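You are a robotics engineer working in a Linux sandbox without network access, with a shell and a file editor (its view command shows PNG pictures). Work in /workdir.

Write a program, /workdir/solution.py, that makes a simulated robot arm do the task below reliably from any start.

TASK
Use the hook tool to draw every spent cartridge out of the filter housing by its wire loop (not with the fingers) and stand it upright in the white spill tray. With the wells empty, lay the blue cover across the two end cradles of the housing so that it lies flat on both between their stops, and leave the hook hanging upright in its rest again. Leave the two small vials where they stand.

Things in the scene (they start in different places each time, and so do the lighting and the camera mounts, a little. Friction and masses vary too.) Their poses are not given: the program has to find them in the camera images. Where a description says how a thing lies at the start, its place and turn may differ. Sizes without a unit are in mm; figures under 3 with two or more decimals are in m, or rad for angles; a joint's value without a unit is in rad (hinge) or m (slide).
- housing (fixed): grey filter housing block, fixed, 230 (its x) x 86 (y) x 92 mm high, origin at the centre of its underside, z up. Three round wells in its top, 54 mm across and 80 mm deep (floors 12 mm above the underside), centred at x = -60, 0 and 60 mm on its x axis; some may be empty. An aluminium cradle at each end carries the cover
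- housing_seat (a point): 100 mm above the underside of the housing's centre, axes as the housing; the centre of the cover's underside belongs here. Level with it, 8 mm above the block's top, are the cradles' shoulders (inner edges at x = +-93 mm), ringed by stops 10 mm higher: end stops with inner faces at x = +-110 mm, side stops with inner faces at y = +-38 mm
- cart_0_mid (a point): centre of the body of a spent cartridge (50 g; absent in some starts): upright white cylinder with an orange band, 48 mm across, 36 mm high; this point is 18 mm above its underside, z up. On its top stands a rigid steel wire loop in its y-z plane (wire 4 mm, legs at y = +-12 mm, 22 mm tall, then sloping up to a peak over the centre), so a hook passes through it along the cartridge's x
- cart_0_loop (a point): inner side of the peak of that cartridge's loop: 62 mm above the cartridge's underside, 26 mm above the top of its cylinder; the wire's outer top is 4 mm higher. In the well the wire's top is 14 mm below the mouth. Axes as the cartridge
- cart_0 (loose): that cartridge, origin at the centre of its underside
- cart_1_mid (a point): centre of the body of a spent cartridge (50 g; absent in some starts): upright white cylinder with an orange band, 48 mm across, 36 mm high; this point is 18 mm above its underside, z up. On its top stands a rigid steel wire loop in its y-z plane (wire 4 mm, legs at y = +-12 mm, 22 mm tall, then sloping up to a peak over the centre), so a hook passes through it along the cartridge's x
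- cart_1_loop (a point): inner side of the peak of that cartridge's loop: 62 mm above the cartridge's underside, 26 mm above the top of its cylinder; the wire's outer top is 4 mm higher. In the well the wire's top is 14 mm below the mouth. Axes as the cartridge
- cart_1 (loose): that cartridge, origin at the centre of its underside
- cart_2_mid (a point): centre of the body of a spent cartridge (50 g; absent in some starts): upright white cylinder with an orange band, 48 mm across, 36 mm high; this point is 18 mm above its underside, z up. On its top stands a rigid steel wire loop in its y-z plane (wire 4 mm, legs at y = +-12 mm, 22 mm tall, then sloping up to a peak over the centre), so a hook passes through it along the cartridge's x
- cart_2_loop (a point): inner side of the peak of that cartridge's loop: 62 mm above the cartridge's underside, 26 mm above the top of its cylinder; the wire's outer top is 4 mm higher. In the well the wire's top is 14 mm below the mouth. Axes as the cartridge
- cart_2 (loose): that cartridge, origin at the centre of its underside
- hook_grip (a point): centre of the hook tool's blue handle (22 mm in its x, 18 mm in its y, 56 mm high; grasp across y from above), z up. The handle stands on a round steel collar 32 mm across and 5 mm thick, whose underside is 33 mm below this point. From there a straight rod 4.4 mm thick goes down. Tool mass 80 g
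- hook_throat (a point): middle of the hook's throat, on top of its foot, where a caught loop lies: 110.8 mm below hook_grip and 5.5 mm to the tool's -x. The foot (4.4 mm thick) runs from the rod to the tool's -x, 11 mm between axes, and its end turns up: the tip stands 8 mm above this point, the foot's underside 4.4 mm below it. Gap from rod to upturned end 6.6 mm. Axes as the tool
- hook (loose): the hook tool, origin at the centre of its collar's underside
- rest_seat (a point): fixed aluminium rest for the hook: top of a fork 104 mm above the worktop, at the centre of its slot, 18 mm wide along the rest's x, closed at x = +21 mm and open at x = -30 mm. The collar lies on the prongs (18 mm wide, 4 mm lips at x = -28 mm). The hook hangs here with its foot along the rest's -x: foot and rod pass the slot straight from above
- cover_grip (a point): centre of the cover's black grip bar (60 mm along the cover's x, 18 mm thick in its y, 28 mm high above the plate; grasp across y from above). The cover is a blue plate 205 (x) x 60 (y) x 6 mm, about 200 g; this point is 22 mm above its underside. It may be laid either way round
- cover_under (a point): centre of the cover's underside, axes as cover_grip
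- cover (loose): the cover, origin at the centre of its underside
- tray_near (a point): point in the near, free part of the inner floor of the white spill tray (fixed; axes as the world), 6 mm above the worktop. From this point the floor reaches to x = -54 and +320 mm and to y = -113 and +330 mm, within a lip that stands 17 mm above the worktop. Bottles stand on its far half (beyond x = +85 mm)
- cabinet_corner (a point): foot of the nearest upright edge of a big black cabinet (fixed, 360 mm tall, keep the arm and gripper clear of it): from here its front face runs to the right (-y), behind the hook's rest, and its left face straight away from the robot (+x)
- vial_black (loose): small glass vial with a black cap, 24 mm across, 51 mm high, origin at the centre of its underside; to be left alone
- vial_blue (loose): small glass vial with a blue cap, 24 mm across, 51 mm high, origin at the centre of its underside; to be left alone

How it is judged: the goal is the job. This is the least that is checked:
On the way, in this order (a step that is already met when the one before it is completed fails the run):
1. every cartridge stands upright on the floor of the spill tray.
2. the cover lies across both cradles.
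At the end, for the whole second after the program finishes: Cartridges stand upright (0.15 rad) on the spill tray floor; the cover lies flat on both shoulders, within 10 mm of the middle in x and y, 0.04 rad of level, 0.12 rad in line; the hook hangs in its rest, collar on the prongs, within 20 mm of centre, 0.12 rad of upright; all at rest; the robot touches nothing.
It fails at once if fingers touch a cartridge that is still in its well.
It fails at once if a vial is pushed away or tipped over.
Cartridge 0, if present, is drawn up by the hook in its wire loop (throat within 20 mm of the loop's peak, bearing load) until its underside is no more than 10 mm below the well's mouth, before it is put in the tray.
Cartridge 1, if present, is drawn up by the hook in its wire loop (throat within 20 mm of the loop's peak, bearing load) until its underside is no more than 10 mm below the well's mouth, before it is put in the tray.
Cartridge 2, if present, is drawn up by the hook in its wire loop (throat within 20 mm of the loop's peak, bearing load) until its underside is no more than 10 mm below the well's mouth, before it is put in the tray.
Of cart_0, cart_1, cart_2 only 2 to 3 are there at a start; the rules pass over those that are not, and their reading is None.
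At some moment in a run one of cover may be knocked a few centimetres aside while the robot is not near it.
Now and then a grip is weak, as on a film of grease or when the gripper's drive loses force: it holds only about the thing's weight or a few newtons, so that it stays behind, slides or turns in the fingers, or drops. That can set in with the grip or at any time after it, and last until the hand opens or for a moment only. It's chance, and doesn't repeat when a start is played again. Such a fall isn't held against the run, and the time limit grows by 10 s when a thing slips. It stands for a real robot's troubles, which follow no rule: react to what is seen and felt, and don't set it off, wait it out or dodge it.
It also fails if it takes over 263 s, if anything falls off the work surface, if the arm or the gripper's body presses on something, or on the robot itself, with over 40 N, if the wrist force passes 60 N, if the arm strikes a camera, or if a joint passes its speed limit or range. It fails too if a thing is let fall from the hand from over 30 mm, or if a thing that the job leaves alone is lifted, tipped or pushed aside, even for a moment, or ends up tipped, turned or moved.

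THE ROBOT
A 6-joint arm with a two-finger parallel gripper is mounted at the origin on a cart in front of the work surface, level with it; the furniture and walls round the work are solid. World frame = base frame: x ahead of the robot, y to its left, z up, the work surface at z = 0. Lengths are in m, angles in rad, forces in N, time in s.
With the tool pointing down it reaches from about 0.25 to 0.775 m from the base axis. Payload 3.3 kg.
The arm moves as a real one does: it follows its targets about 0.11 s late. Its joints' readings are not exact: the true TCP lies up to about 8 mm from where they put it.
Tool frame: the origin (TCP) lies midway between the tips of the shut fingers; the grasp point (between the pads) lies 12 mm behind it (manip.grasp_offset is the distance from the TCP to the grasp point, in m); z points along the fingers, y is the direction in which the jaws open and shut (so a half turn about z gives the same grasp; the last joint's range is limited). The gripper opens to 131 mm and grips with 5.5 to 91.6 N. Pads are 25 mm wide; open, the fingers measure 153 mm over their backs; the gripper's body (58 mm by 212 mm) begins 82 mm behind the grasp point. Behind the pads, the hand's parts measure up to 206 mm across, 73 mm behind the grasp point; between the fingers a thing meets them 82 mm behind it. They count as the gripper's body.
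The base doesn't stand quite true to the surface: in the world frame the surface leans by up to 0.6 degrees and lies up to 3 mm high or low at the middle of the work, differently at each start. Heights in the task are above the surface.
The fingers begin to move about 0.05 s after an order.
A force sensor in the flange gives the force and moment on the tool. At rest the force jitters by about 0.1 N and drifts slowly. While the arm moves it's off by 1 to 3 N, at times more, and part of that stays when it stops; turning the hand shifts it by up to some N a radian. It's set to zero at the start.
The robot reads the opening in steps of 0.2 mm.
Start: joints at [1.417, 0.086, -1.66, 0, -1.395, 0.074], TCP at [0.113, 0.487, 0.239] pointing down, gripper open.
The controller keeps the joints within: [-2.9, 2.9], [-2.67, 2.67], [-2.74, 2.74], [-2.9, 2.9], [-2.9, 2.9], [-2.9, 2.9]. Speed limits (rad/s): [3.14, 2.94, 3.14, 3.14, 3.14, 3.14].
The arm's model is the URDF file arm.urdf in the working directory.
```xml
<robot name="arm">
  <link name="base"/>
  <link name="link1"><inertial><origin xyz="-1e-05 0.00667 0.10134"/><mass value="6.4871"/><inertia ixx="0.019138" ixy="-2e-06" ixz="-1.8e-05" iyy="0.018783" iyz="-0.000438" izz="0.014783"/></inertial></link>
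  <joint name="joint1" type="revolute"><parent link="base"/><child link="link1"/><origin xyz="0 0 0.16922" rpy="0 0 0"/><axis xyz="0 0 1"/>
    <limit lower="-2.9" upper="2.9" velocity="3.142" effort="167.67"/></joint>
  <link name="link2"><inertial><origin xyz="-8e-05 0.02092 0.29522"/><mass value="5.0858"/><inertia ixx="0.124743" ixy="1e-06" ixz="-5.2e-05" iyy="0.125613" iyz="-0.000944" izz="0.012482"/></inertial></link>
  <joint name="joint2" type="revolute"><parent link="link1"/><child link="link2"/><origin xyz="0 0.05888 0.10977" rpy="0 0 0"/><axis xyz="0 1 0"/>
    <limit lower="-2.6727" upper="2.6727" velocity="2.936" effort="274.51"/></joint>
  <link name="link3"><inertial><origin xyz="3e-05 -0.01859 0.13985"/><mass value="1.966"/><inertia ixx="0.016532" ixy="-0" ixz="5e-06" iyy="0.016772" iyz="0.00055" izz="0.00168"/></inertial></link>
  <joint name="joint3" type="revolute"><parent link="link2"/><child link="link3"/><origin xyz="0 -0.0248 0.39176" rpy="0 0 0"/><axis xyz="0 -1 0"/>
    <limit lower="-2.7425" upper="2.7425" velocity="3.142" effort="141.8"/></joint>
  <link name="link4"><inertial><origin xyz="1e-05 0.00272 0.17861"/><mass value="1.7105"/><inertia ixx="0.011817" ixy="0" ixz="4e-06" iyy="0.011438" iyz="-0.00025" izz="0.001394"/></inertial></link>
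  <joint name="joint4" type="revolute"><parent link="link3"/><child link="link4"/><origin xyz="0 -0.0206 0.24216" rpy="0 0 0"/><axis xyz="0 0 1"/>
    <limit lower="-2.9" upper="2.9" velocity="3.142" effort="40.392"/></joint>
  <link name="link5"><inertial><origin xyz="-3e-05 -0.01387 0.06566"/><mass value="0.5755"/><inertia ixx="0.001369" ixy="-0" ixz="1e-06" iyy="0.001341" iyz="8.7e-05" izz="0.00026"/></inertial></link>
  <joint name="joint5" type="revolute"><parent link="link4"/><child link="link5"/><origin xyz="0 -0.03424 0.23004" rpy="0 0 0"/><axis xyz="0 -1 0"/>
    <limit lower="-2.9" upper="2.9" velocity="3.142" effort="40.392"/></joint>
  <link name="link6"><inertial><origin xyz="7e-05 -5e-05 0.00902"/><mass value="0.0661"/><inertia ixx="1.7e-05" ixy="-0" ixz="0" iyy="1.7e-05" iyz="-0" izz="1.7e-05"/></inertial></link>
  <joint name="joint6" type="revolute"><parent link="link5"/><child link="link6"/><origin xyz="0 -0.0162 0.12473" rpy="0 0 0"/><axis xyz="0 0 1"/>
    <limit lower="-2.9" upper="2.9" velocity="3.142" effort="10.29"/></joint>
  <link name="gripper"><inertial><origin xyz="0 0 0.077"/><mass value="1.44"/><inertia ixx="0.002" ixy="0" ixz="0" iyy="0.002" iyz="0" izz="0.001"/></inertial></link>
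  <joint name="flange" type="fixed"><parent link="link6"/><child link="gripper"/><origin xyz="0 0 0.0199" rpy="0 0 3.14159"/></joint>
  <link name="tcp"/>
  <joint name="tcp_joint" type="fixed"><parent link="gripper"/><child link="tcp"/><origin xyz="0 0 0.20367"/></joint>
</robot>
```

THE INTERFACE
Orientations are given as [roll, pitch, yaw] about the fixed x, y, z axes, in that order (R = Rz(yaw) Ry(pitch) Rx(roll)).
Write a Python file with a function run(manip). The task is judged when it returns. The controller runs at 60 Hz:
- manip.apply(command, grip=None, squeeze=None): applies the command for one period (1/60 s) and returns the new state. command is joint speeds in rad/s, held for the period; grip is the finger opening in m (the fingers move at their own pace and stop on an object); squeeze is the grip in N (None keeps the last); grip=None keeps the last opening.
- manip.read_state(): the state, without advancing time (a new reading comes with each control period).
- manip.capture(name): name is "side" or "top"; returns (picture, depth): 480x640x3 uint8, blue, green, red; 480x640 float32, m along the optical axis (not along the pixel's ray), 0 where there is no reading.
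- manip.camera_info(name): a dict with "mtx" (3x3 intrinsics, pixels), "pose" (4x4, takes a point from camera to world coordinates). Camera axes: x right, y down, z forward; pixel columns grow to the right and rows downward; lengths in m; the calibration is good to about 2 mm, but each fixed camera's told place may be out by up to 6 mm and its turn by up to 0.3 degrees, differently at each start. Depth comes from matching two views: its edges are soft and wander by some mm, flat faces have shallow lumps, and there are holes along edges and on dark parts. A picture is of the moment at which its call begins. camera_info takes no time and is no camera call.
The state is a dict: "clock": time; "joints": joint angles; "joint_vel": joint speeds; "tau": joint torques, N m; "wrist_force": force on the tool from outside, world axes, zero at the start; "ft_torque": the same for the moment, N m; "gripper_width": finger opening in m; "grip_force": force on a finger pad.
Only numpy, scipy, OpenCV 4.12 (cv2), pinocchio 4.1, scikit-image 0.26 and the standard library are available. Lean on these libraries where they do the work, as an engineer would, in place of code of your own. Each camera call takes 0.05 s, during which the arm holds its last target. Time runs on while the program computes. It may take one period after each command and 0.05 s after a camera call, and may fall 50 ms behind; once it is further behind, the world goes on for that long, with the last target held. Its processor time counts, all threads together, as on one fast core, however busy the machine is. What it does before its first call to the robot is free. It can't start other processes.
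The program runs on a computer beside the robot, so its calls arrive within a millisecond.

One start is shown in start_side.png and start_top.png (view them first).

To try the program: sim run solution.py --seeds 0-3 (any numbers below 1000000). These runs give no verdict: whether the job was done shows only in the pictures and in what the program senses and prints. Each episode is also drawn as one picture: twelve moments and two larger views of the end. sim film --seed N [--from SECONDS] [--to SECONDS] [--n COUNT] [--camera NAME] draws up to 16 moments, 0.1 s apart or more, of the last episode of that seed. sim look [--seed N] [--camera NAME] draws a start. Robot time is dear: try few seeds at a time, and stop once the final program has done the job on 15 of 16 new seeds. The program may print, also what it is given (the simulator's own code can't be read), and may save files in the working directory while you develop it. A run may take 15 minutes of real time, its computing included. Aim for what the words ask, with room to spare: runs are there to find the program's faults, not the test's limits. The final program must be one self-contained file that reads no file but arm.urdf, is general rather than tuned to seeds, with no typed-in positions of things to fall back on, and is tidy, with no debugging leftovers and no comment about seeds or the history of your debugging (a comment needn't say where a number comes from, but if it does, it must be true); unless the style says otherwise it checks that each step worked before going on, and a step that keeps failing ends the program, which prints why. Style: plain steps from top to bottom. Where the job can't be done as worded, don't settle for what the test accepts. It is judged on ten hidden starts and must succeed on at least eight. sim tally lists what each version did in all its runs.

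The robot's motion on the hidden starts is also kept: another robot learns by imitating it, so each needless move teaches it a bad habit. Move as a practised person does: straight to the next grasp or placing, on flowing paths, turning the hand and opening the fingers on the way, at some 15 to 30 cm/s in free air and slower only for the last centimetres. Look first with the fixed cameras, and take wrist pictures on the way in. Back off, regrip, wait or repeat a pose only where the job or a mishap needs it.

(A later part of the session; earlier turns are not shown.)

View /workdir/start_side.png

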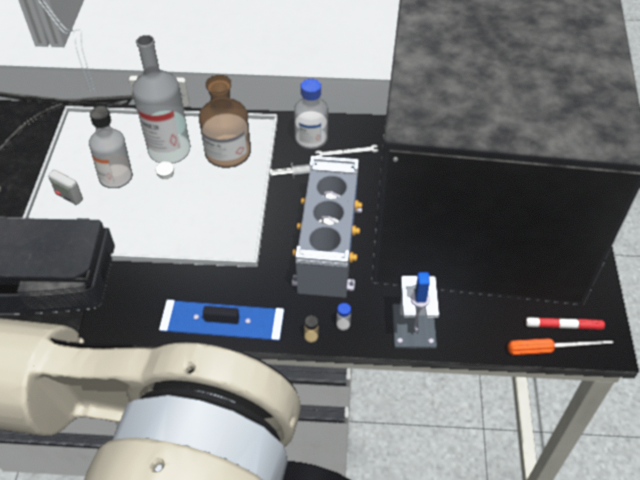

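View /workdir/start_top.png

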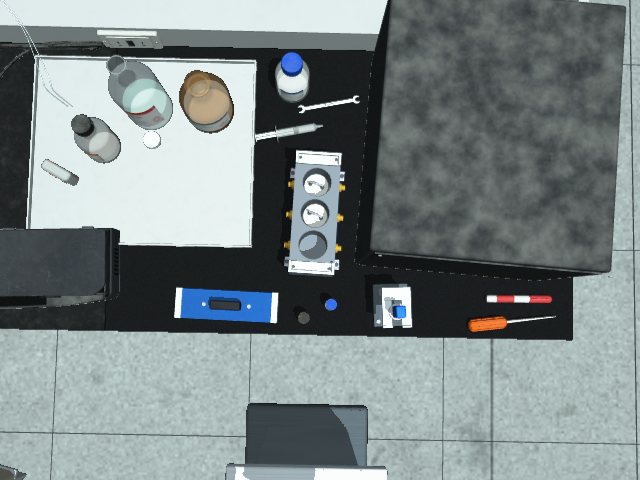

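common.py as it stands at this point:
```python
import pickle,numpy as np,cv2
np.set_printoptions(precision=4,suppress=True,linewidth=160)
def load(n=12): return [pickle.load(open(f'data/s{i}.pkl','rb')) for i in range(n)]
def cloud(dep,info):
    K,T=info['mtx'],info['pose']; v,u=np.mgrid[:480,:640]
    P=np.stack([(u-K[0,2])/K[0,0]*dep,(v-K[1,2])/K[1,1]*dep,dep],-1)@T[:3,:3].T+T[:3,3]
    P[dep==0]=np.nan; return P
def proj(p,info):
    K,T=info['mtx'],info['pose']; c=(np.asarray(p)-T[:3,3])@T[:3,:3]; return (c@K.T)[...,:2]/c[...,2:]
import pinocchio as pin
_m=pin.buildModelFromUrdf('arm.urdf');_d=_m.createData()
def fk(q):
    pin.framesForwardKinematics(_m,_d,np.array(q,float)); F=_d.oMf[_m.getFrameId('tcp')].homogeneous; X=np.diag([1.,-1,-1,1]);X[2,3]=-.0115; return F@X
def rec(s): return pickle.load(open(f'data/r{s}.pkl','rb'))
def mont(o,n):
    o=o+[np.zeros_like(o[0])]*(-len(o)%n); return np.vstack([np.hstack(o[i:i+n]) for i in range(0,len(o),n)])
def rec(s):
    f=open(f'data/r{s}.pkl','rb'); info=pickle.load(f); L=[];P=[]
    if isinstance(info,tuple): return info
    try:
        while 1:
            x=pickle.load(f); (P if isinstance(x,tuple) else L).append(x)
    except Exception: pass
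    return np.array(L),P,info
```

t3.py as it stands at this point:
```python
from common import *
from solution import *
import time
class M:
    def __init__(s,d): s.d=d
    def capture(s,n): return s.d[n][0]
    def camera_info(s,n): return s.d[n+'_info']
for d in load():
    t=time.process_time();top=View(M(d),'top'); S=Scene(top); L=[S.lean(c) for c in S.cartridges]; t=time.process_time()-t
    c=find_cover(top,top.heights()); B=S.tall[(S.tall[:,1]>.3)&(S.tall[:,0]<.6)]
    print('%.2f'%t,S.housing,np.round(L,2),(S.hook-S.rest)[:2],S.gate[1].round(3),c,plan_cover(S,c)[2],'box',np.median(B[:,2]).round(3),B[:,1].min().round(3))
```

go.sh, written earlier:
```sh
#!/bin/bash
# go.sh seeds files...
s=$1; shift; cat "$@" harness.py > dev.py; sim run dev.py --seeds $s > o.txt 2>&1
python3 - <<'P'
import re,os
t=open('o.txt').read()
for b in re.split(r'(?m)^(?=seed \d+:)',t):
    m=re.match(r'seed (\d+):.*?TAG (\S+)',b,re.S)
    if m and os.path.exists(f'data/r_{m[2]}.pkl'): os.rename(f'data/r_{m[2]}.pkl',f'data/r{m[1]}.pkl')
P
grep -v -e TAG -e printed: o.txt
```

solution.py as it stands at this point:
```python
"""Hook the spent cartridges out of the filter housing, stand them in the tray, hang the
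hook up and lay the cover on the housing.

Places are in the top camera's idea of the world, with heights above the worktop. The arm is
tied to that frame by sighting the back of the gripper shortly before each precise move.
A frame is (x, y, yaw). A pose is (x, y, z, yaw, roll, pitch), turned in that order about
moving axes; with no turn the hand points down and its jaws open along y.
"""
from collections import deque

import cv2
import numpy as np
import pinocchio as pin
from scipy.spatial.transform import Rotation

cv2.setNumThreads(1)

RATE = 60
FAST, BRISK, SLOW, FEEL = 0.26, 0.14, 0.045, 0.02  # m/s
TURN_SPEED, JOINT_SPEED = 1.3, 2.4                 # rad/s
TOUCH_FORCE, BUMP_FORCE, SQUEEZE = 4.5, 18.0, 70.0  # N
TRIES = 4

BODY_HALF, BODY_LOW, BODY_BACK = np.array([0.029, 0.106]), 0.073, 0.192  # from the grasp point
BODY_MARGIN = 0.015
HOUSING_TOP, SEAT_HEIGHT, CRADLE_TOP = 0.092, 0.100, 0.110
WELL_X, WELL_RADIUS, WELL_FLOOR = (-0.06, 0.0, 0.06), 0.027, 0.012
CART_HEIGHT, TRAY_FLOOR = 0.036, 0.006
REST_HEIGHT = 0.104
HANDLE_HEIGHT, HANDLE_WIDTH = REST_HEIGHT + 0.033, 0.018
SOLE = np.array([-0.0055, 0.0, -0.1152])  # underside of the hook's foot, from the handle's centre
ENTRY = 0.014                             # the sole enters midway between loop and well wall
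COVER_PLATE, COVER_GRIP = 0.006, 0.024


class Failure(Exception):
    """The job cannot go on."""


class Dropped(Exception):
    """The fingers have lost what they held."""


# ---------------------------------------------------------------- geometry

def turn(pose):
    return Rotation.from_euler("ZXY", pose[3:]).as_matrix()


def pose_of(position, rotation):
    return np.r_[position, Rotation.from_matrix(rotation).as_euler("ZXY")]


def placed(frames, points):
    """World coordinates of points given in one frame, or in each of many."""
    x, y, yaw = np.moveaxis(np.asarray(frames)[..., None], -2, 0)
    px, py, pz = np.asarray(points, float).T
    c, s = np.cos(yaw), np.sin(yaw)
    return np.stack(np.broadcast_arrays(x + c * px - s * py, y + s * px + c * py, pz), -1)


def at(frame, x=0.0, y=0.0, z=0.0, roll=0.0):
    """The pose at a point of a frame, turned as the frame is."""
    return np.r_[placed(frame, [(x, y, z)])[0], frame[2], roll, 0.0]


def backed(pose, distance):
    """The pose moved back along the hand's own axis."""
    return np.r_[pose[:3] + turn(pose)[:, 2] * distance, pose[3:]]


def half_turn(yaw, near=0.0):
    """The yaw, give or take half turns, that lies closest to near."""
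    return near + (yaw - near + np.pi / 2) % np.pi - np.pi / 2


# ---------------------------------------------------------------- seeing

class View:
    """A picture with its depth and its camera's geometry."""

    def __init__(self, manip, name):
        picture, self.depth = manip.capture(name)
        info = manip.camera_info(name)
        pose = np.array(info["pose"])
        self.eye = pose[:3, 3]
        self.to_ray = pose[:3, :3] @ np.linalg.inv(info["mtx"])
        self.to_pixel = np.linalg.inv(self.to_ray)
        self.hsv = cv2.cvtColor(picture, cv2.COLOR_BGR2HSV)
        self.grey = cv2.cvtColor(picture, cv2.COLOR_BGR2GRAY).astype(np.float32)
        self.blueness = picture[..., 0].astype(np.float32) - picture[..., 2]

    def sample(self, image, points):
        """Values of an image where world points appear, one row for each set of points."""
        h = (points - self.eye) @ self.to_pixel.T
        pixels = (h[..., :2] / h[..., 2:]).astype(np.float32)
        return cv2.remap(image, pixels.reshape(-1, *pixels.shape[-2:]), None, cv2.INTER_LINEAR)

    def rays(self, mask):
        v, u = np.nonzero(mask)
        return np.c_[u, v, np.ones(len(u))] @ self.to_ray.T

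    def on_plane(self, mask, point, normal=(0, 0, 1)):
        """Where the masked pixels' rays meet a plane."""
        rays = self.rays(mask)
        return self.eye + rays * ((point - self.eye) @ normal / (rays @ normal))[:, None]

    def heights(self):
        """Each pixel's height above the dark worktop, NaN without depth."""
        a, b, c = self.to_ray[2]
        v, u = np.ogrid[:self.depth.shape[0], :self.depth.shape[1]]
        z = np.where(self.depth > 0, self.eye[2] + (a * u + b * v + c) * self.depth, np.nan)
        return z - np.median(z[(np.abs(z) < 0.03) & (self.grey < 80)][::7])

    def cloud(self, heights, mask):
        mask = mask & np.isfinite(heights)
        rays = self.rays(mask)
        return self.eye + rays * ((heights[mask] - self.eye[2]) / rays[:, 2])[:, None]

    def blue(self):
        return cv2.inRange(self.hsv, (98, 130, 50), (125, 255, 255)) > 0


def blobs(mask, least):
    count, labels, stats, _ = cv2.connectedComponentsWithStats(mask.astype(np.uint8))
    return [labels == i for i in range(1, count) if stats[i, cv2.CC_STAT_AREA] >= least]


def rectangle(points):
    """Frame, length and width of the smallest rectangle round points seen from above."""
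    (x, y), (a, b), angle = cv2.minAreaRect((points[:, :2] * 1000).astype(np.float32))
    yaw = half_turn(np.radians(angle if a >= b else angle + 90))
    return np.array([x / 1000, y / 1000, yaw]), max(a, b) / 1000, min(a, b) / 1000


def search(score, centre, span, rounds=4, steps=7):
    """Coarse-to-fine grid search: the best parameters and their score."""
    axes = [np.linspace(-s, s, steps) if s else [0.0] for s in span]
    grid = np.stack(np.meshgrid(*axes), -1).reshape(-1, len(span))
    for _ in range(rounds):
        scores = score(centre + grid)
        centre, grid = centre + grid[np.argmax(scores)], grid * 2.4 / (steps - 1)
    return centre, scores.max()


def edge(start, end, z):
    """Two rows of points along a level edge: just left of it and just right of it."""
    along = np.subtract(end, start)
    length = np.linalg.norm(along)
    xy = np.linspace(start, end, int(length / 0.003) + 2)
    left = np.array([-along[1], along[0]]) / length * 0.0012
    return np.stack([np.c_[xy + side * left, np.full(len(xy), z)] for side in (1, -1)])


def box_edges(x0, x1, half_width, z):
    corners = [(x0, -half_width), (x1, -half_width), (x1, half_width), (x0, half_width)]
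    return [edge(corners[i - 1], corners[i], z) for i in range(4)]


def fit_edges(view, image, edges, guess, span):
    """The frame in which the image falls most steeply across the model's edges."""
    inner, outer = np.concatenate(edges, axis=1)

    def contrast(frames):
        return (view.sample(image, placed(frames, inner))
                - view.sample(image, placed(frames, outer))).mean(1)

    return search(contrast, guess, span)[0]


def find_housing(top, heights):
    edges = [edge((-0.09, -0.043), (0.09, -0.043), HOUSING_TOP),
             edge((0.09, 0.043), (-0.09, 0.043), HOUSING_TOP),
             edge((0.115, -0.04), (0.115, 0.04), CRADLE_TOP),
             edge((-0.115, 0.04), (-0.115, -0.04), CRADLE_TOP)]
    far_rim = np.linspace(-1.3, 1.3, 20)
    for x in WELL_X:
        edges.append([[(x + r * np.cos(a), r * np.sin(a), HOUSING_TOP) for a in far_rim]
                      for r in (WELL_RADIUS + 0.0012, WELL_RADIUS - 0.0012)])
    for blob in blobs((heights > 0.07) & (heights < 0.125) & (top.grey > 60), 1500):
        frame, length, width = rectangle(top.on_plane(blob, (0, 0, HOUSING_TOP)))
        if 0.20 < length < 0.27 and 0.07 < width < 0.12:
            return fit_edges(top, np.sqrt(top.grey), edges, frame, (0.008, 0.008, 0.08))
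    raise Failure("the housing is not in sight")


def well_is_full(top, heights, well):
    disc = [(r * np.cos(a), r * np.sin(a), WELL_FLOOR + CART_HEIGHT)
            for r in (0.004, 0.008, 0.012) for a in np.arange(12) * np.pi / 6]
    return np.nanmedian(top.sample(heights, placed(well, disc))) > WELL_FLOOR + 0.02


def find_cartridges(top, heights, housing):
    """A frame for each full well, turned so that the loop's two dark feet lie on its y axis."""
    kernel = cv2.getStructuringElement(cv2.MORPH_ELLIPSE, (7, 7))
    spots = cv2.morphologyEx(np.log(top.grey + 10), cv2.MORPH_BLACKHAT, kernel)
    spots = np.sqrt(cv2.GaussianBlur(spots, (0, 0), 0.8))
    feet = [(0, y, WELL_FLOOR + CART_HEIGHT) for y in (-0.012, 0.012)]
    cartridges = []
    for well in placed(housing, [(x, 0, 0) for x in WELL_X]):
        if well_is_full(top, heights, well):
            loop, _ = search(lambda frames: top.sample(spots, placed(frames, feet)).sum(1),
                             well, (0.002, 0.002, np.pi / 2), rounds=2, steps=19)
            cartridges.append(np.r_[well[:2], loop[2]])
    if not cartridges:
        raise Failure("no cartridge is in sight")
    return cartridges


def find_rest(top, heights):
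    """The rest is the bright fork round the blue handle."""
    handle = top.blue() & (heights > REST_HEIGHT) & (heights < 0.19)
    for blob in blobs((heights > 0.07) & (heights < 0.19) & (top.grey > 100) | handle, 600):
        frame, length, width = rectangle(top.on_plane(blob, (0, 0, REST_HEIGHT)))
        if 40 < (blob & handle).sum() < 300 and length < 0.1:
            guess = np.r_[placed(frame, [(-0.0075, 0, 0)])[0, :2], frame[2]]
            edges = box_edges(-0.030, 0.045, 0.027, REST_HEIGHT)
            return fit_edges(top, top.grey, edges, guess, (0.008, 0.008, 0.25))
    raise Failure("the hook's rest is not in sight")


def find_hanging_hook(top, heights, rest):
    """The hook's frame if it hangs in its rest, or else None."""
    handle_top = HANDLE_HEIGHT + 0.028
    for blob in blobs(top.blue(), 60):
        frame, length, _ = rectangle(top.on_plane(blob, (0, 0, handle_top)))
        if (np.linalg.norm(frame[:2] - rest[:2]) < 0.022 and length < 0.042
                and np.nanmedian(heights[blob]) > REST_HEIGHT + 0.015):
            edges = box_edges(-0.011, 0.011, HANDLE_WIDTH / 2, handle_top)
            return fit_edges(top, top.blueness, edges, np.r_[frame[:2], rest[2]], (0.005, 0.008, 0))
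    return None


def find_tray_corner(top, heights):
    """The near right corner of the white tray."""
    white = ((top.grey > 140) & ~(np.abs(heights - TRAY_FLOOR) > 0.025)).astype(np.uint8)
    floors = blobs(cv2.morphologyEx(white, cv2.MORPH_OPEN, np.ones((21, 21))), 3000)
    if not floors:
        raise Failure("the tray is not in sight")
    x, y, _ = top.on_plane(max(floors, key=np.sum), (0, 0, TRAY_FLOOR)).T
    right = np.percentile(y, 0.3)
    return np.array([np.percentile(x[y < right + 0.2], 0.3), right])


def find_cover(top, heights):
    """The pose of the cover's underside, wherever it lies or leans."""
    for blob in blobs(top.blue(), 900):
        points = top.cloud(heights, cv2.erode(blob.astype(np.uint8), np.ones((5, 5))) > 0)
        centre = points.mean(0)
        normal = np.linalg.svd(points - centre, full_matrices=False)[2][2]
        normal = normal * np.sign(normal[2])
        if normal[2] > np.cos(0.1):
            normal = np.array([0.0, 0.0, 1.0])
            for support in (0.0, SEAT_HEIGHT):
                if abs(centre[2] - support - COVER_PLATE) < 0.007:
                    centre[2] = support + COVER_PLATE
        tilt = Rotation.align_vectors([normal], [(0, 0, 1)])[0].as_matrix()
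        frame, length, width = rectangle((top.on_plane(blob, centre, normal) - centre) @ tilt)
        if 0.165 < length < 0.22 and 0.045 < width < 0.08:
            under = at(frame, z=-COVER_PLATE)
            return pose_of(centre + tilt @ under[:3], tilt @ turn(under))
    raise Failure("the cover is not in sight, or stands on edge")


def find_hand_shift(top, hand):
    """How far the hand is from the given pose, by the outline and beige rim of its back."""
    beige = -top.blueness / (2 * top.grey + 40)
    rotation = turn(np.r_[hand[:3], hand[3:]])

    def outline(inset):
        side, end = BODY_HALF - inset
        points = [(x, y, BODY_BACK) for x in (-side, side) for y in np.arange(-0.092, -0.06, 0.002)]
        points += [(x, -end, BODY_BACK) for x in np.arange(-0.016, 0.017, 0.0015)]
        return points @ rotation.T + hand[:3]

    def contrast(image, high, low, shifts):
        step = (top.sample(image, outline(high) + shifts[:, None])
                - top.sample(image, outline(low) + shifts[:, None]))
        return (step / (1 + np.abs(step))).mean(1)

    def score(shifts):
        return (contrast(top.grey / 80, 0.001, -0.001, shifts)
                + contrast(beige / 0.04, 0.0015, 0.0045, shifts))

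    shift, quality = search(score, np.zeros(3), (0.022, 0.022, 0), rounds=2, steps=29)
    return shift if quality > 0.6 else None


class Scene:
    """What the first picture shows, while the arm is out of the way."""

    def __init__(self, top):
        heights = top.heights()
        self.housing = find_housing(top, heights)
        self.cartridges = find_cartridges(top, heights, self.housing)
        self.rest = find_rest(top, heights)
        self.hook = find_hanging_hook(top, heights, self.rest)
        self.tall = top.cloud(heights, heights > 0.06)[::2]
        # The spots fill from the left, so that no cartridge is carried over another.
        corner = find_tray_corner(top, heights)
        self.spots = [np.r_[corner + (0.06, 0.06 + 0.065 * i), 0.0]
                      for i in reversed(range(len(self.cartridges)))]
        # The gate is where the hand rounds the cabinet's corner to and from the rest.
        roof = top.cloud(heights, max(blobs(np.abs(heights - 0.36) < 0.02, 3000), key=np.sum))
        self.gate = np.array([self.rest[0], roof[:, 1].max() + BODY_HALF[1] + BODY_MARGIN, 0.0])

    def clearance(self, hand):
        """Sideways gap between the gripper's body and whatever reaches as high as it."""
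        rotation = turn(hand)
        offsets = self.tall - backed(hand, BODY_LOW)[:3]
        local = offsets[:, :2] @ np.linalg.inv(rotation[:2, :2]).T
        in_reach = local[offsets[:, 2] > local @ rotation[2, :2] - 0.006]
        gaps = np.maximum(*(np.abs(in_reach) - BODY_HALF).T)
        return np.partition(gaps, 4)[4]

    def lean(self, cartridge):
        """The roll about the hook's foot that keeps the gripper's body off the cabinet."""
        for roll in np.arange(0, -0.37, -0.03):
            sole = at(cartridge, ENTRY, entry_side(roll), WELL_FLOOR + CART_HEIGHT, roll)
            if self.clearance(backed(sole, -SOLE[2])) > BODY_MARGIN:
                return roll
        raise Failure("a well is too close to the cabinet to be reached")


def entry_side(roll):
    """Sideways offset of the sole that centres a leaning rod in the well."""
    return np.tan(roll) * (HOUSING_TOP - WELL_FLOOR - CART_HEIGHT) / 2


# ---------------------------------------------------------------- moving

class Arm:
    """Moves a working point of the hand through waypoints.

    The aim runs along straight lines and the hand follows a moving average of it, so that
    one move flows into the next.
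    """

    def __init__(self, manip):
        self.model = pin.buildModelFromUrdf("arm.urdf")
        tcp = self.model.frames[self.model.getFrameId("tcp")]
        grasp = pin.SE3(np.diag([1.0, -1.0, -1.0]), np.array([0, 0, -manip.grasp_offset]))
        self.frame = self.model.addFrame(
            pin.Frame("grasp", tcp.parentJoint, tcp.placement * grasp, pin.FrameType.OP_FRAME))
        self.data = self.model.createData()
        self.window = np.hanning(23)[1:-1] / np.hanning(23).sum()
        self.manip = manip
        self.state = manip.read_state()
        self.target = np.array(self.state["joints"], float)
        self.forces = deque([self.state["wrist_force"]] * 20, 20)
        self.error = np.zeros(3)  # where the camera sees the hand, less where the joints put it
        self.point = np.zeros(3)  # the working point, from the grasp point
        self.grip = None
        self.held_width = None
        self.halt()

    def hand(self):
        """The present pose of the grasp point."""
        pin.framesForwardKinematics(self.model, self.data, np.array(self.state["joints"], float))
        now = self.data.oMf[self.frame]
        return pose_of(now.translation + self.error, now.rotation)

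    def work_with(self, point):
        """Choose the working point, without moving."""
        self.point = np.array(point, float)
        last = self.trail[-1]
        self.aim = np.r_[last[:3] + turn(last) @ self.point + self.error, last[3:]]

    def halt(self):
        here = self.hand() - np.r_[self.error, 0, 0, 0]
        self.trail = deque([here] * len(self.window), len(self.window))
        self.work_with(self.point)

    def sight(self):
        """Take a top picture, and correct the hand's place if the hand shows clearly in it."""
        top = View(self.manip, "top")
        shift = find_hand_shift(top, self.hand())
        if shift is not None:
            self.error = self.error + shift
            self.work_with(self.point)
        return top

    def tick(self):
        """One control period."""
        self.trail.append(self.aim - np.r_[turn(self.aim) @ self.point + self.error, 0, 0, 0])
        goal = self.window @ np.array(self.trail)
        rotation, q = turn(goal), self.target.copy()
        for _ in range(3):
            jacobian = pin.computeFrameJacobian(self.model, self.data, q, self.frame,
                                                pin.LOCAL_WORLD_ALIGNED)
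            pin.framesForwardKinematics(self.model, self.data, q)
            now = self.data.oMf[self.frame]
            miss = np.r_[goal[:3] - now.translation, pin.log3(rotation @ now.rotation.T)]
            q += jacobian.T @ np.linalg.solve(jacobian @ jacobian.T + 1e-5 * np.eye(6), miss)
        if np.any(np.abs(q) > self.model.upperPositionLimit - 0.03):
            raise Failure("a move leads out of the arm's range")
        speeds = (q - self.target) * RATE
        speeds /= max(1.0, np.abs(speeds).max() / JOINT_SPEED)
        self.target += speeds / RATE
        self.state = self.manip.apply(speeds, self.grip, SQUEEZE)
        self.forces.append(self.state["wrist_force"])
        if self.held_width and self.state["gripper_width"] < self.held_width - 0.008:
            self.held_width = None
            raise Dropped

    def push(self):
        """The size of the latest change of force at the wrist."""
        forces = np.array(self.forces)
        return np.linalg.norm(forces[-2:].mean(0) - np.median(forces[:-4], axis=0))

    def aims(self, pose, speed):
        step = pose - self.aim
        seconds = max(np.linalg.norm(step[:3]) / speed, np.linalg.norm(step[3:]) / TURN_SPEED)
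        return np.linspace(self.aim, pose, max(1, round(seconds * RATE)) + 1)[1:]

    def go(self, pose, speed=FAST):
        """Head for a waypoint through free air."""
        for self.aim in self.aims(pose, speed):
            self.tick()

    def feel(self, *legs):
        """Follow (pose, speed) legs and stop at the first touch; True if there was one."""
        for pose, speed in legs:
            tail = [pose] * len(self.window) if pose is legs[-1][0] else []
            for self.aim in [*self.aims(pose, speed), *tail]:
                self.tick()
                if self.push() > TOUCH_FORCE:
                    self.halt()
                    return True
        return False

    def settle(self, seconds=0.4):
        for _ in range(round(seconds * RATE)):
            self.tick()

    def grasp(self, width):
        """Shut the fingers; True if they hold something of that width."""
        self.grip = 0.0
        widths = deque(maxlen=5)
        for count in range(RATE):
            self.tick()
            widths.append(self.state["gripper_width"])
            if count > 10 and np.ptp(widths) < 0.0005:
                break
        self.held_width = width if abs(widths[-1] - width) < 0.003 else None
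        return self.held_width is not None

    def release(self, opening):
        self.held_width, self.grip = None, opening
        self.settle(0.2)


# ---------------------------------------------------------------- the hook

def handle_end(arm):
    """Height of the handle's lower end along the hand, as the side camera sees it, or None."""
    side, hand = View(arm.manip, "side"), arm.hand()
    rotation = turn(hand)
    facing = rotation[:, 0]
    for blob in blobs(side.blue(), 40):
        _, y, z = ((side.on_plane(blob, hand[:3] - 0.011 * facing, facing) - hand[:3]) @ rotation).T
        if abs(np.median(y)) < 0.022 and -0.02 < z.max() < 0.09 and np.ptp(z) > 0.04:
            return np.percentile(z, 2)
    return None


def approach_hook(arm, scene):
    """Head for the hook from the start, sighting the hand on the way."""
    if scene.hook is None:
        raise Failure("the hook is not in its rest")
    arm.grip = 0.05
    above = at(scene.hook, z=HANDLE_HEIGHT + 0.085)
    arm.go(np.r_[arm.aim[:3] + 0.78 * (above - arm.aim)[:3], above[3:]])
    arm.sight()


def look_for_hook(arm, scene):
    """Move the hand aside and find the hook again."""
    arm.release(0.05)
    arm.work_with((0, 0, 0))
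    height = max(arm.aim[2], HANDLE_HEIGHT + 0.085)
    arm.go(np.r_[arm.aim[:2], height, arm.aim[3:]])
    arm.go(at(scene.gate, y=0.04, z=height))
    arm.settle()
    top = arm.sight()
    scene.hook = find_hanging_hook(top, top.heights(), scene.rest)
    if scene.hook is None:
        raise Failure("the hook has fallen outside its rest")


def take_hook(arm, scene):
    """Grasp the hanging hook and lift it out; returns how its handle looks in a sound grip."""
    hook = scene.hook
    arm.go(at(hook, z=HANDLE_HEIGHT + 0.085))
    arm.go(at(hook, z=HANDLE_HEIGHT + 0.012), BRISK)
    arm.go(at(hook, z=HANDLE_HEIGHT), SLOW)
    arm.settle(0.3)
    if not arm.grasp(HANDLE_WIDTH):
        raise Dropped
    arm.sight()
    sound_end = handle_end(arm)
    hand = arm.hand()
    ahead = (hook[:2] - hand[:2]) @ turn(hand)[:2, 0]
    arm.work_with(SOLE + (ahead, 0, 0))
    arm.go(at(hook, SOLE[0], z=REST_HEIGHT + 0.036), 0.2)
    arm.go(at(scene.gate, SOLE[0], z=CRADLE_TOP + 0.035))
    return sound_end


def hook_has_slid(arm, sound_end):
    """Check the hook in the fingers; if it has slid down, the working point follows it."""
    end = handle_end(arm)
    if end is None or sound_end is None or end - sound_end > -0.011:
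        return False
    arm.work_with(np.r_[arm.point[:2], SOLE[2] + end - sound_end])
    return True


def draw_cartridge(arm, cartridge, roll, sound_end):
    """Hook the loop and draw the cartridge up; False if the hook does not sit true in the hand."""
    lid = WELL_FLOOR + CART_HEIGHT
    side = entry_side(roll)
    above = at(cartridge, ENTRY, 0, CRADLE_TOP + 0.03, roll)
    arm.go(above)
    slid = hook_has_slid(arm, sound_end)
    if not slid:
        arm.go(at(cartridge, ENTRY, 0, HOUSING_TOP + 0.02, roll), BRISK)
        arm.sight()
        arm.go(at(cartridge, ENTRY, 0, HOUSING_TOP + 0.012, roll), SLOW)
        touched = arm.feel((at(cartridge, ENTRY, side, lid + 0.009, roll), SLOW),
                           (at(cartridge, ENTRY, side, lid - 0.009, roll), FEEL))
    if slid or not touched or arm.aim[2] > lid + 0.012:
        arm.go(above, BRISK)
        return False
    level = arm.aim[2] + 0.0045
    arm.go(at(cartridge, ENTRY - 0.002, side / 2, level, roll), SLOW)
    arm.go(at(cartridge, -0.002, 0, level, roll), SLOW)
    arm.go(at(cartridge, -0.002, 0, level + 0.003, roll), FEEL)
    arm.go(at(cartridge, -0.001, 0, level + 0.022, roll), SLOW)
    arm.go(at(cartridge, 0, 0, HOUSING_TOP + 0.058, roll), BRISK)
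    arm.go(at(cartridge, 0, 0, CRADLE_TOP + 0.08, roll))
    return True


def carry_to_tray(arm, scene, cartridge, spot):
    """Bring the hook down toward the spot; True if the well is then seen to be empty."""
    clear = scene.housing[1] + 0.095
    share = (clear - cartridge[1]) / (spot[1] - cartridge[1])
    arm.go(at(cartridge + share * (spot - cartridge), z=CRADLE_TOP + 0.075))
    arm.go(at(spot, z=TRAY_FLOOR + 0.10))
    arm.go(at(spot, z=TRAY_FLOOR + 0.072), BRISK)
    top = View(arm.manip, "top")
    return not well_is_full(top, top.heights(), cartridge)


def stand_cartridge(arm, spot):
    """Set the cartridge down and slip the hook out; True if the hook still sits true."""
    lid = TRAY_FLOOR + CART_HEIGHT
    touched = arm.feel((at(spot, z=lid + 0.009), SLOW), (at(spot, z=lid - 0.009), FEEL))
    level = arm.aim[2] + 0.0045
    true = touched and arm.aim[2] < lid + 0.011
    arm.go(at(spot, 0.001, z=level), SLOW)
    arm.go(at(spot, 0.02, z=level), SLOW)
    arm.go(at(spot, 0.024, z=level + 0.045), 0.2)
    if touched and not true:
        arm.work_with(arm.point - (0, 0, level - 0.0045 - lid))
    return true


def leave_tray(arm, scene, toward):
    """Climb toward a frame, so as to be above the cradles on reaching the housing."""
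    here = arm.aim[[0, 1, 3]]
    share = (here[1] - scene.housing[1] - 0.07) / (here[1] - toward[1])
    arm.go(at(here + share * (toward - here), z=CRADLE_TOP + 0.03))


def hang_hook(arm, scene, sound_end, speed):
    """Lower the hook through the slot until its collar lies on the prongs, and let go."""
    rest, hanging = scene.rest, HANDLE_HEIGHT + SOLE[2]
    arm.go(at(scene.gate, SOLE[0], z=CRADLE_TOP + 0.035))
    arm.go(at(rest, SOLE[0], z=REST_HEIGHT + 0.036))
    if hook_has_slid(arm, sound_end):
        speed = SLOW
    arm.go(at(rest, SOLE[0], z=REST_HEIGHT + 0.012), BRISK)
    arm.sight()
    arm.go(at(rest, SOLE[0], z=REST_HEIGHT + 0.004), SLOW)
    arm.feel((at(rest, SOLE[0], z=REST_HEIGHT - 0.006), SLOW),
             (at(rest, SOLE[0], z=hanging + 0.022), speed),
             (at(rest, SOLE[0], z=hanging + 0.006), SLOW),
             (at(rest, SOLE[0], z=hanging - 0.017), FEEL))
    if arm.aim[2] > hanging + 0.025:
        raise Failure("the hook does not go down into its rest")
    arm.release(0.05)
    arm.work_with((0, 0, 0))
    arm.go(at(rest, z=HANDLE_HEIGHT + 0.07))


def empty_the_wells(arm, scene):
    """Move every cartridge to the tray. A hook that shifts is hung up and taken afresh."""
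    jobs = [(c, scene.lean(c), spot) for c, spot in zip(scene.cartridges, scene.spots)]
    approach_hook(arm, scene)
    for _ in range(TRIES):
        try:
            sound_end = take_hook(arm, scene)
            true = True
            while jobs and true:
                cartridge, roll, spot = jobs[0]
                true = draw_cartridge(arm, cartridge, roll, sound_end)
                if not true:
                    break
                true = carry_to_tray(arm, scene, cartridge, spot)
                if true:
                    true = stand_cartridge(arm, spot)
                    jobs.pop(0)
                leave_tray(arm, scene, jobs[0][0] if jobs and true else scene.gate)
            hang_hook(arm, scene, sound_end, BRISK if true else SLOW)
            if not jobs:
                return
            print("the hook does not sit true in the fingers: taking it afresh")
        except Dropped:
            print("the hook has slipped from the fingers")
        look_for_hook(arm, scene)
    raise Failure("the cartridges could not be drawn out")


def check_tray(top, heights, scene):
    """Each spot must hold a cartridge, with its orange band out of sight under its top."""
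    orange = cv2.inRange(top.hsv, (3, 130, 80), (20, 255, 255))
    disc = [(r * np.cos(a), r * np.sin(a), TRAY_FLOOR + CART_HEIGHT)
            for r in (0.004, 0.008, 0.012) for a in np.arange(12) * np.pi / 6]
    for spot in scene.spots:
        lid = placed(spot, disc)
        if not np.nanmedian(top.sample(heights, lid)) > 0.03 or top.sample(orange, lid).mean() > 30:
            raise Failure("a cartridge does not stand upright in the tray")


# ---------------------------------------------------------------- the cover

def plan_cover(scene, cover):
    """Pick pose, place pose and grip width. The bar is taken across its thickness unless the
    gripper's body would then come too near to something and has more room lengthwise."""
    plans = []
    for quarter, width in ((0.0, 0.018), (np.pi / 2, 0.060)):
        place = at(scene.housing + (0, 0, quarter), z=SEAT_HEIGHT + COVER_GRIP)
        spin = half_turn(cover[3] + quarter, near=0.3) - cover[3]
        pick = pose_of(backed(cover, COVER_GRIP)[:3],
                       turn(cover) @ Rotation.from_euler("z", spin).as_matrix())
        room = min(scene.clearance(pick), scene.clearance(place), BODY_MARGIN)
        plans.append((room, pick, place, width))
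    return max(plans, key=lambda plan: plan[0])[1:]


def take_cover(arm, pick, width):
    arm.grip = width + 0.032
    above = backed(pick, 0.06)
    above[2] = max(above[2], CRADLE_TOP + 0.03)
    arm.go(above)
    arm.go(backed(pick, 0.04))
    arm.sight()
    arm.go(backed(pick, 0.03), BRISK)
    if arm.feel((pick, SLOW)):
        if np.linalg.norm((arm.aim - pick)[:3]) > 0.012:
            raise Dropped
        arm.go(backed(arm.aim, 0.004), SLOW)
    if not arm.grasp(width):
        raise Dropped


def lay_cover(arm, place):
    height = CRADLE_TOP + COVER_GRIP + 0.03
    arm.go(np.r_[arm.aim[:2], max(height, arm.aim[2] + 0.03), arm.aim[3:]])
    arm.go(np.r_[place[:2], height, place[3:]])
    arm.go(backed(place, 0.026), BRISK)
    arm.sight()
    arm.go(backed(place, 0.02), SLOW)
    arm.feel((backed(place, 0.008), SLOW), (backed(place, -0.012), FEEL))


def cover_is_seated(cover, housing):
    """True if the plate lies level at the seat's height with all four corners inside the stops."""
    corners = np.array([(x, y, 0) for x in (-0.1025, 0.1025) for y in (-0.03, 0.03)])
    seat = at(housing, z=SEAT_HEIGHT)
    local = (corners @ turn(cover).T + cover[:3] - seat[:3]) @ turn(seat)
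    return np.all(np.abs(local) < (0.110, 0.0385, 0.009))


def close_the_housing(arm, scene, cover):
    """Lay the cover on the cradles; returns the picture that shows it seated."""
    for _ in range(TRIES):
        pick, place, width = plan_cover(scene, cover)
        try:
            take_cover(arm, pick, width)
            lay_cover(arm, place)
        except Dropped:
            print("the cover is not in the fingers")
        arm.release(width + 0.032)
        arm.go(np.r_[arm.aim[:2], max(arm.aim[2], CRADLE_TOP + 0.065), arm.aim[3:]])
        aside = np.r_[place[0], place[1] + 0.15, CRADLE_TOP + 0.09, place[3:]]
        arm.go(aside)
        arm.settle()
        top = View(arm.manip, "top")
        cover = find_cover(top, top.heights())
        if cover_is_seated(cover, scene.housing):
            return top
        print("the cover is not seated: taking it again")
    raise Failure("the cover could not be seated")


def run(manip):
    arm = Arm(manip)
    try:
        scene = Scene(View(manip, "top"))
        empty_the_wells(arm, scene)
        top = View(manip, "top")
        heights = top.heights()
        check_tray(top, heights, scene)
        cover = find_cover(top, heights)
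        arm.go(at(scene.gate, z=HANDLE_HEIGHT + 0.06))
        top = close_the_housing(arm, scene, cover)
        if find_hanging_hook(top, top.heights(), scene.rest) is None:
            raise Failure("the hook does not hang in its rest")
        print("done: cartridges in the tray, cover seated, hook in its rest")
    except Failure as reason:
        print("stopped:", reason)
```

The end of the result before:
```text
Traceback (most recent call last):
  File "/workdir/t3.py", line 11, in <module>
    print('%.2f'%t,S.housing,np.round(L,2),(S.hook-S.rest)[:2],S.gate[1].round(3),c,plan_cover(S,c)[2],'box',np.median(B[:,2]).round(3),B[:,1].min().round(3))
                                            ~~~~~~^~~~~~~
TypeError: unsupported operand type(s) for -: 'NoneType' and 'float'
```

```bash
cd /workdir; cat > t4.py <<'E'
from common import *
from solution import *
class M:
    def __init__(s,d): s.d=d
    def capture(s,n): return s.d[n][0]
    def camera_info(s,n): return s.d[n+'_info']
for d in load():
    top=View(M(d),'top');h=top.heights();r=find_rest(top,h)
    for b in blobs(top.blue(),60):
        f,l,w=rectangle(top.on_plane(b,(0,0,.165)))
        if np.linalg.norm(f[:2]-r[:2])<.04: print(r,f,l,w,b.sum(),np.nanmedian(h[b]))
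E
python3 t4.py
```

```text
[0.9077 0.0461 0.1874] [0.9129 0.0423 0.0027] 0.04426946258544922 0.037814697265625 448 0.12850750461935467
[ 0.4462 -0.2109 -0.1285] [ 0.4469 -0.2062  1.5429] 0.024454818725585938 0.020878450393676758 175 0.14523716698923017
[ 0.4571 -0.2264 -0.0006] [ 0.4577 -0.222   1.5415] 0.024872356414794922 0.02124959182739258 165 0.13964620772143688
[ 0.458  -0.2202  0.2868] [ 0.4578 -0.2157 -1.2735] 0.023549154281616212 0.023284603118896484 154 0.14683820800836722
[ 0.443  -0.174   0.2587] [ 0.4441 -0.1706  0.2853] 0.023458106994628906 0.022084836959838868 157 0.14485044827441396
[ 0.4539 -0.2634 -0.1368] [ 0.454  -0.2583  1.5509] 0.026830341339111326 0.01943766403198242 167 0.13764801279199013
[ 0.4638 -0.2015 -0.2191] [ 0.4643 -0.2002 -0.2311] 0.021214574813842774 0.018957548141479492 126 0.15167707841797606
[0.9056 0.0475 0.1923] [ 0.9106  0.0429 -0.7866] 0.04225168991088867 0.04188402557373047 457 0.13148870238938493
[ 0.4585 -0.1587 -0.2128] [ 0.4596 -0.156   1.2975] 0.021942180633544923 0.021439508438110353 143 0.150219417895594
[ 0.4583 -0.158   0.1681] [ 0.4586 -0.1549 -1.3271] 0.021933753967285155 0.021752601623535157 144 0.1429197748773886
[ 0.4485 -0.139   0.2117] [ 0.449  -0.1363  0.1618] 0.02231314277648926 0.021781396865844727 134 0.14546368891657135
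[ 0.4534 -0.1841 -0.1783] [ 0.4537 -0.1801  1.4395] 0.02443781852722168 0.021479045867919922 172 0.14874953773976185
```

```bash
cd /workdir; python3 - <<'E'
s=open('solution.py').read()
a=s.index('def find_rest'); b=s.index('def find_tray_corner')
s=s[:a]+'''def find_upright_handle(top, heights):
    """The place of the small blue blob as high as the hanging hook's handle, or None."""
    for blob in blobs(top.blue(), 80):
        frame, length, _ = rectangle(top.on_plane(blob, (0, 0, HANDLE_HEIGHT + 0.028)))
        if length < 0.034 and 0.122 < np.nanmedian(heights[blob]) < 0.18:
            return frame[:2]
    return None


def find_rest(top, heights):
    """The rest is the bright fork under the handle."""
    handle = find_upright_handle(top, heights)
    if handle is None:
        raise Failure("the hook is not in sight")
    edges = box_edges(-0.030, 0.045, 0.027, REST_HEIGHT)
    rough = fit_edges(top, cv2.GaussianBlur(top.grey, (0, 0), 2), edges, np.r_[handle, 0],
                      (0.008, 0.008, 0.6))
    return fit_edges(top, top.grey, edges, rough, (0.003, 0.003, 0.1))


def find_hanging_hook(top, heights, rest):
    """The hook's frame if it hangs in its rest, or else None."""
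    handle = find_upright_handle(top, heights)
    if handle is None or np.linalg.norm(handle - rest[:2]) > 0.022:
        return None
    edges = box_edges(-0.011, 0.011, HANDLE_WIDTH / 2, HANDLE_HEIGHT + 0.028)
    return fit_edges(top, top.blueness, edges, np.r_[handle, rest[2]], (0.005, 0.008, 0))


'''+s[b:]
s=s.replace("turn(np.r_[hand[:3], hand[3:]])","turn(hand)")
open('solution.py','w').write(s)
E
python3 t3.py && ./go.sh 0-3 solution.py trace.py
```

```text
0.32 [ 0.6044  0.0338 -0.1214] [ 0.   -0.06] [0.0001 0.0002] 0.03 [ 0.5249  0.2628  0.     -1.5084  0.      0.    ] 0.018 box 0.09 0.382
0.33 [0.6327 0.033  0.1094] [-0.09  0.  ] [0.0006 0.0003] 0.04 [0.4682 0.2364 0.     1.3628 0.     0.    ] 0.06 box 0.092 0.387
0.38 [ 0.5792  0.0234 -0.0973] [ 0.   -0.12 -0.06] [-0.0003  0.    ] 0.029 [ 0.5012  0.2498  0.0017  1.3978  0.1085 -0.0187] 0.06 box 0.092 0.382
0.27 [0.6465 0.0313 0.022 ] [0. 0.] [-0.0001  0.0006] 0.03 [ 0.4883  0.1956  0.     -1.2618  0.      0.    ] 0.018 box 0.088 0.376
0.52 [ 0.6302  0.0136 -0.1064] [-0.18 -0.18 -0.18] [0.0007 0.0006] 0.037 [ 0.5006  0.2267  0.     -1.5036  0.      0.    ] 0.06 box 0.089 0.381
0.30 [ 0.6289  0.029  -0.0556] [-0.09 -0.06 -0.03] [0.0002 0.    ] 0.029 [ 0.5019  0.2448  0.     -1.551   0.      0.    ] 0.018 box 0.092 0.379
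0.25 [ 0.6086  0.0414 -0.0273] [0. 0.] [0.0002 0.0005] 0.033 [0.4925 0.2234 0.     1.5236 0.     0.    ] 0.018 box 0.089 0.383
0.44 [ 0.6492  0.0026 -0.0628] [-0.18 -0.21 -0.15] [-0.0006  0.    ] 0.032 [0.4876 0.1517 0.     1.3735 0.     0.    ] 0.06 box 0.092 0.38
0.23 [0.6427 0.0327 0.069 ] [0. 0.] [0.0005 0.0004] 0.033 [0.4925 0.2321 0.     1.5508 0.     0.    ] 0.018 box 0.089 0.378
0.36 [0.6648 0.0355 0.0647] [-0.03 -0.06  0.  ] [0.0007 0.0007] 0.035 [ 0.4893  0.2438  0.     -1.3004  0.      0.    ] 0.06 box 0.089 0.384
0.34 [ 0.6338  0.0332 -0.0856] [-0.03 -0.03  0.  ] [ 0.0003 -0.0001] 0.034 [0.5045 0.2332 0.     1.4702 0.     0.    ] 0.018 box 0.093 0.386
0.57 [ 0.6382 -0.0058 -0.1118] [-0.3  -0.21 -0.24] [0.     0.0011] 0.035 [ 0.4498  0.2268  0.     -1.5432  0.      0.    ] 0.06 box 0.088 0.382
seed 0: ran (35.35 s, 0.1 s of it while the program computed)
  peaks (forces smoothed over 0.04 s; joint_speed as a share of its limit): {'wrist_N': 19.54, 'joint_speed': 0.33}
        find_hand_shift [ 2.6 -1.7]
        find_hand_shift [-1.8 -2. ]
        handle_end -36.9
        handle_end -31.9
        find_hand_shift [ 2.5 -0.9]
        feel t=8.6 True z 49.5 [ 0.13 -0.   -0.  ]
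        feel t=12.7 True z 44.7 [ 0.  0. -0.]
        handle_end -36.4
        find_hand_shift [0.5 0. ]
        feel t=16.6 True z 49.5 [-0.5  -0.06 -0.  ]
        feel t=20.5 True z 44.4 [-0.  0. -0.]
        handle_end -38.8
        find_hand_shift [-2.9  0.9]
        feel t=25.1 True z 22.4 [-0.23 -0.   -0.  ]
        find_cover [ 0.525   0.2628  0.     -1.5084  0.      0.    ]
        plan_cover (array([0.525 , 0.2628, 0.024 , 1.6332, 0.    , 0.    ]), array([ 0.6044,  0.034 ,  0.124 , -0.1197,  0.    ,  0.    ]), 0.018)
        find_hand_shift [ 6.2 -1.2]
        feel t=29.1 False z 24.0 [1.63 0.   0.  ]
        find_hand_shift [-3.1 -0.1]
        feel t=32.6 True z 123.4 [-0.12  0.   -0.  ]
        find_cover [ 0.6044  0.0337  0.1    -0.1491  0.      0.    ]
    done: cartridges in the tray, cover seated, hook in its rest
seed 1: ran (35.51 s, 0.09 s of it while the program computed)
  peaks (forces smoothed over 0.04 s; joint_speed as a share of its limit): {'wrist_N': 20.33, 'joint_speed': 0.46}
        find_hand_shift [-4.2  3.5]
        find_hand_shift [-1.7 -0.4]
        handle_end -13.9
        handle_end -16.1
        find_hand_shift [ 1.7 -1.8]
        feel t=9.3 True z 42.8 [ 0.05 -0.09 -0.  ]
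        feel t=13.9 True z 36.4 [ 0.  0. -0.]
        handle_end None
        find_hand_shift [-0.4 -1.3]
        feel t=18.1 True z 42.0 [ 0.08 -0.   -0.  ]
        feel t=22.5 True z 36.4 [-0.  0. -0.]
        handle_end -12.3
        find_hand_shift [-1.2  2.9]
        feel t=27.5 True z 18.4 [-0.13 -0.   -0.  ]
        find_cover [0.4682 0.2364 0.     1.3628 0.     0.    ]
        plan_cover (array([ 0.4682,  0.2364,  0.024 , -0.208 ,  0.    ,  0.    ]), array([0.6328, 0.0329, 0.124 , 1.6798, 0.    , 0.    ]), 0.06)
        find_hand_shift [3.7 0.3]
        feel t=31.2 False z 24.0 [-0.21  0.    0.  ]
    the cover is not in the fingers
    stopped: the cover is not in sight, or stands on edge
seed 2: ran (43.79 s, 0.14 s of it while the program computed)
  peaks (forces smoothed over 0.04 s; joint_speed as a share of its limit): {'wrist_N': 18.47, 'joint_speed': 0.52}
        find_hand_shift [ 2.9 -1. ]
        find_hand_shift [-0.9 -3.4]
        handle_end -21.4
        handle_end -21.2
        find_hand_shift [1.2 0.8]
        feel t=8.8 True z 50.3 [-0.37  0.   -0.  ]
        feel t=13.1 True z 46.6 [-0.  0. -0.]
        handle_end -22.7
        find_hand_shift [0.8 0.1]
        feel t=17.3 True z 50.2 [-0.37 -0.12 -0.  ]
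        feel t=21.3 True z 46.1 [ 0.  0. -0.]
        handle_end -22.0
        find_hand_shift [ 0.7 -1. ]
        feel t=25.1 True z 50.4 [ 0.05 -0.06 -0.  ]
        feel t=29.0 True z 45.6 [-0.  0. -0.]
        handle_end -27.0
        find_hand_shift [-3.5  0.8]
        feel t=33.8 True z 22.5 [-0. -0. -0.]
        find_cover [0.5019 0.2499 0.     1.3954 0.     0.    ]
        plan_cover (array([ 0.5019,  0.2499,  0.024 , -0.1754,  0.    ,  0.    ]), array([0.5792, 0.0234, 0.124 , 1.4735, 0.    , 0.    ]), 0.06)
        find_hand_shift [5.  1.7]
        feel t=37.7 False z 24.0 [-0.18  0.    0.  ]
        find_hand_shift [-0.4 -2.7]
        feel t=41.1 True z 123.4 [ 1.47 -0.   -0.  ]
        find_cover [ 0.5808  0.021   0.1    -0.1014  0.      0.    ]
    done: cartridges in the tray, cover seated, hook in its rest
seed 3: ran (35.13 s, 0.12 s of it while the program computed)
  peaks (forces smoothed over 0.04 s; joint_speed as a share of its limit): {'wrist_N': 21.27, 'joint_speed': 0.53}
        find_hand_shift [-0.4 -7.7]
        find_hand_shift [-1.3 -2.9]
        handle_end -19.4
        handle_end -21.2
        find_hand_shift [2.2 1.6]
        feel t=9.2 True z 51.2 [ 0.02 -0.   -0.  ]
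        feel t=13.2 True z 45.6 [-0.  0. -0.]
        handle_end -24.3
        find_hand_shift [ 0.5 -1.2]
        feel t=16.9 True z 51.7 [ 0.5 -0.  -0. ]
        feel t=20.8 True z 45.5 [ 0.  0. -0.]
        handle_end -24.1
        find_hand_shift [-2.9  0.3]
        feel t=25.5 True z 22.4 [ 0.29 -0.   -0.  ]
        find_cover [ 0.4883  0.1956  0.     -1.2618  0.      0.    ]
        plan_cover (array([ 0.4883,  0.1956,  0.024 , -1.2618,  0.    ,  0.    ]), array([0.6465, 0.0313, 0.124 , 0.0221, 0.    , 0.    ]), 0.018)
        find_hand_shift [4.7 2.9]
        feel t=29.4 False z 24.0 [-1.26  0.    0.  ]
        find_hand_shift [-2.2 -2. ]
        feel t=32.4 True z 125.3 [ 0.02  0.   -0.  ]
        find_cover [0.6463 0.0285 0.1    0.0102 0.     0.    ]
    done: cartridges in the tray, cover seated, hook in its rest
seed 0 drawn, picture: /workdir/pics/film_26_0.png
seed 1 drawn, picture: /workdir/pics/film_26_1.png
seed 2 drawn, picture: /workdir/pics/film_26_2.png
seed 3 drawn, picture: /workdir/pics/film_26_3.png
4 run
```

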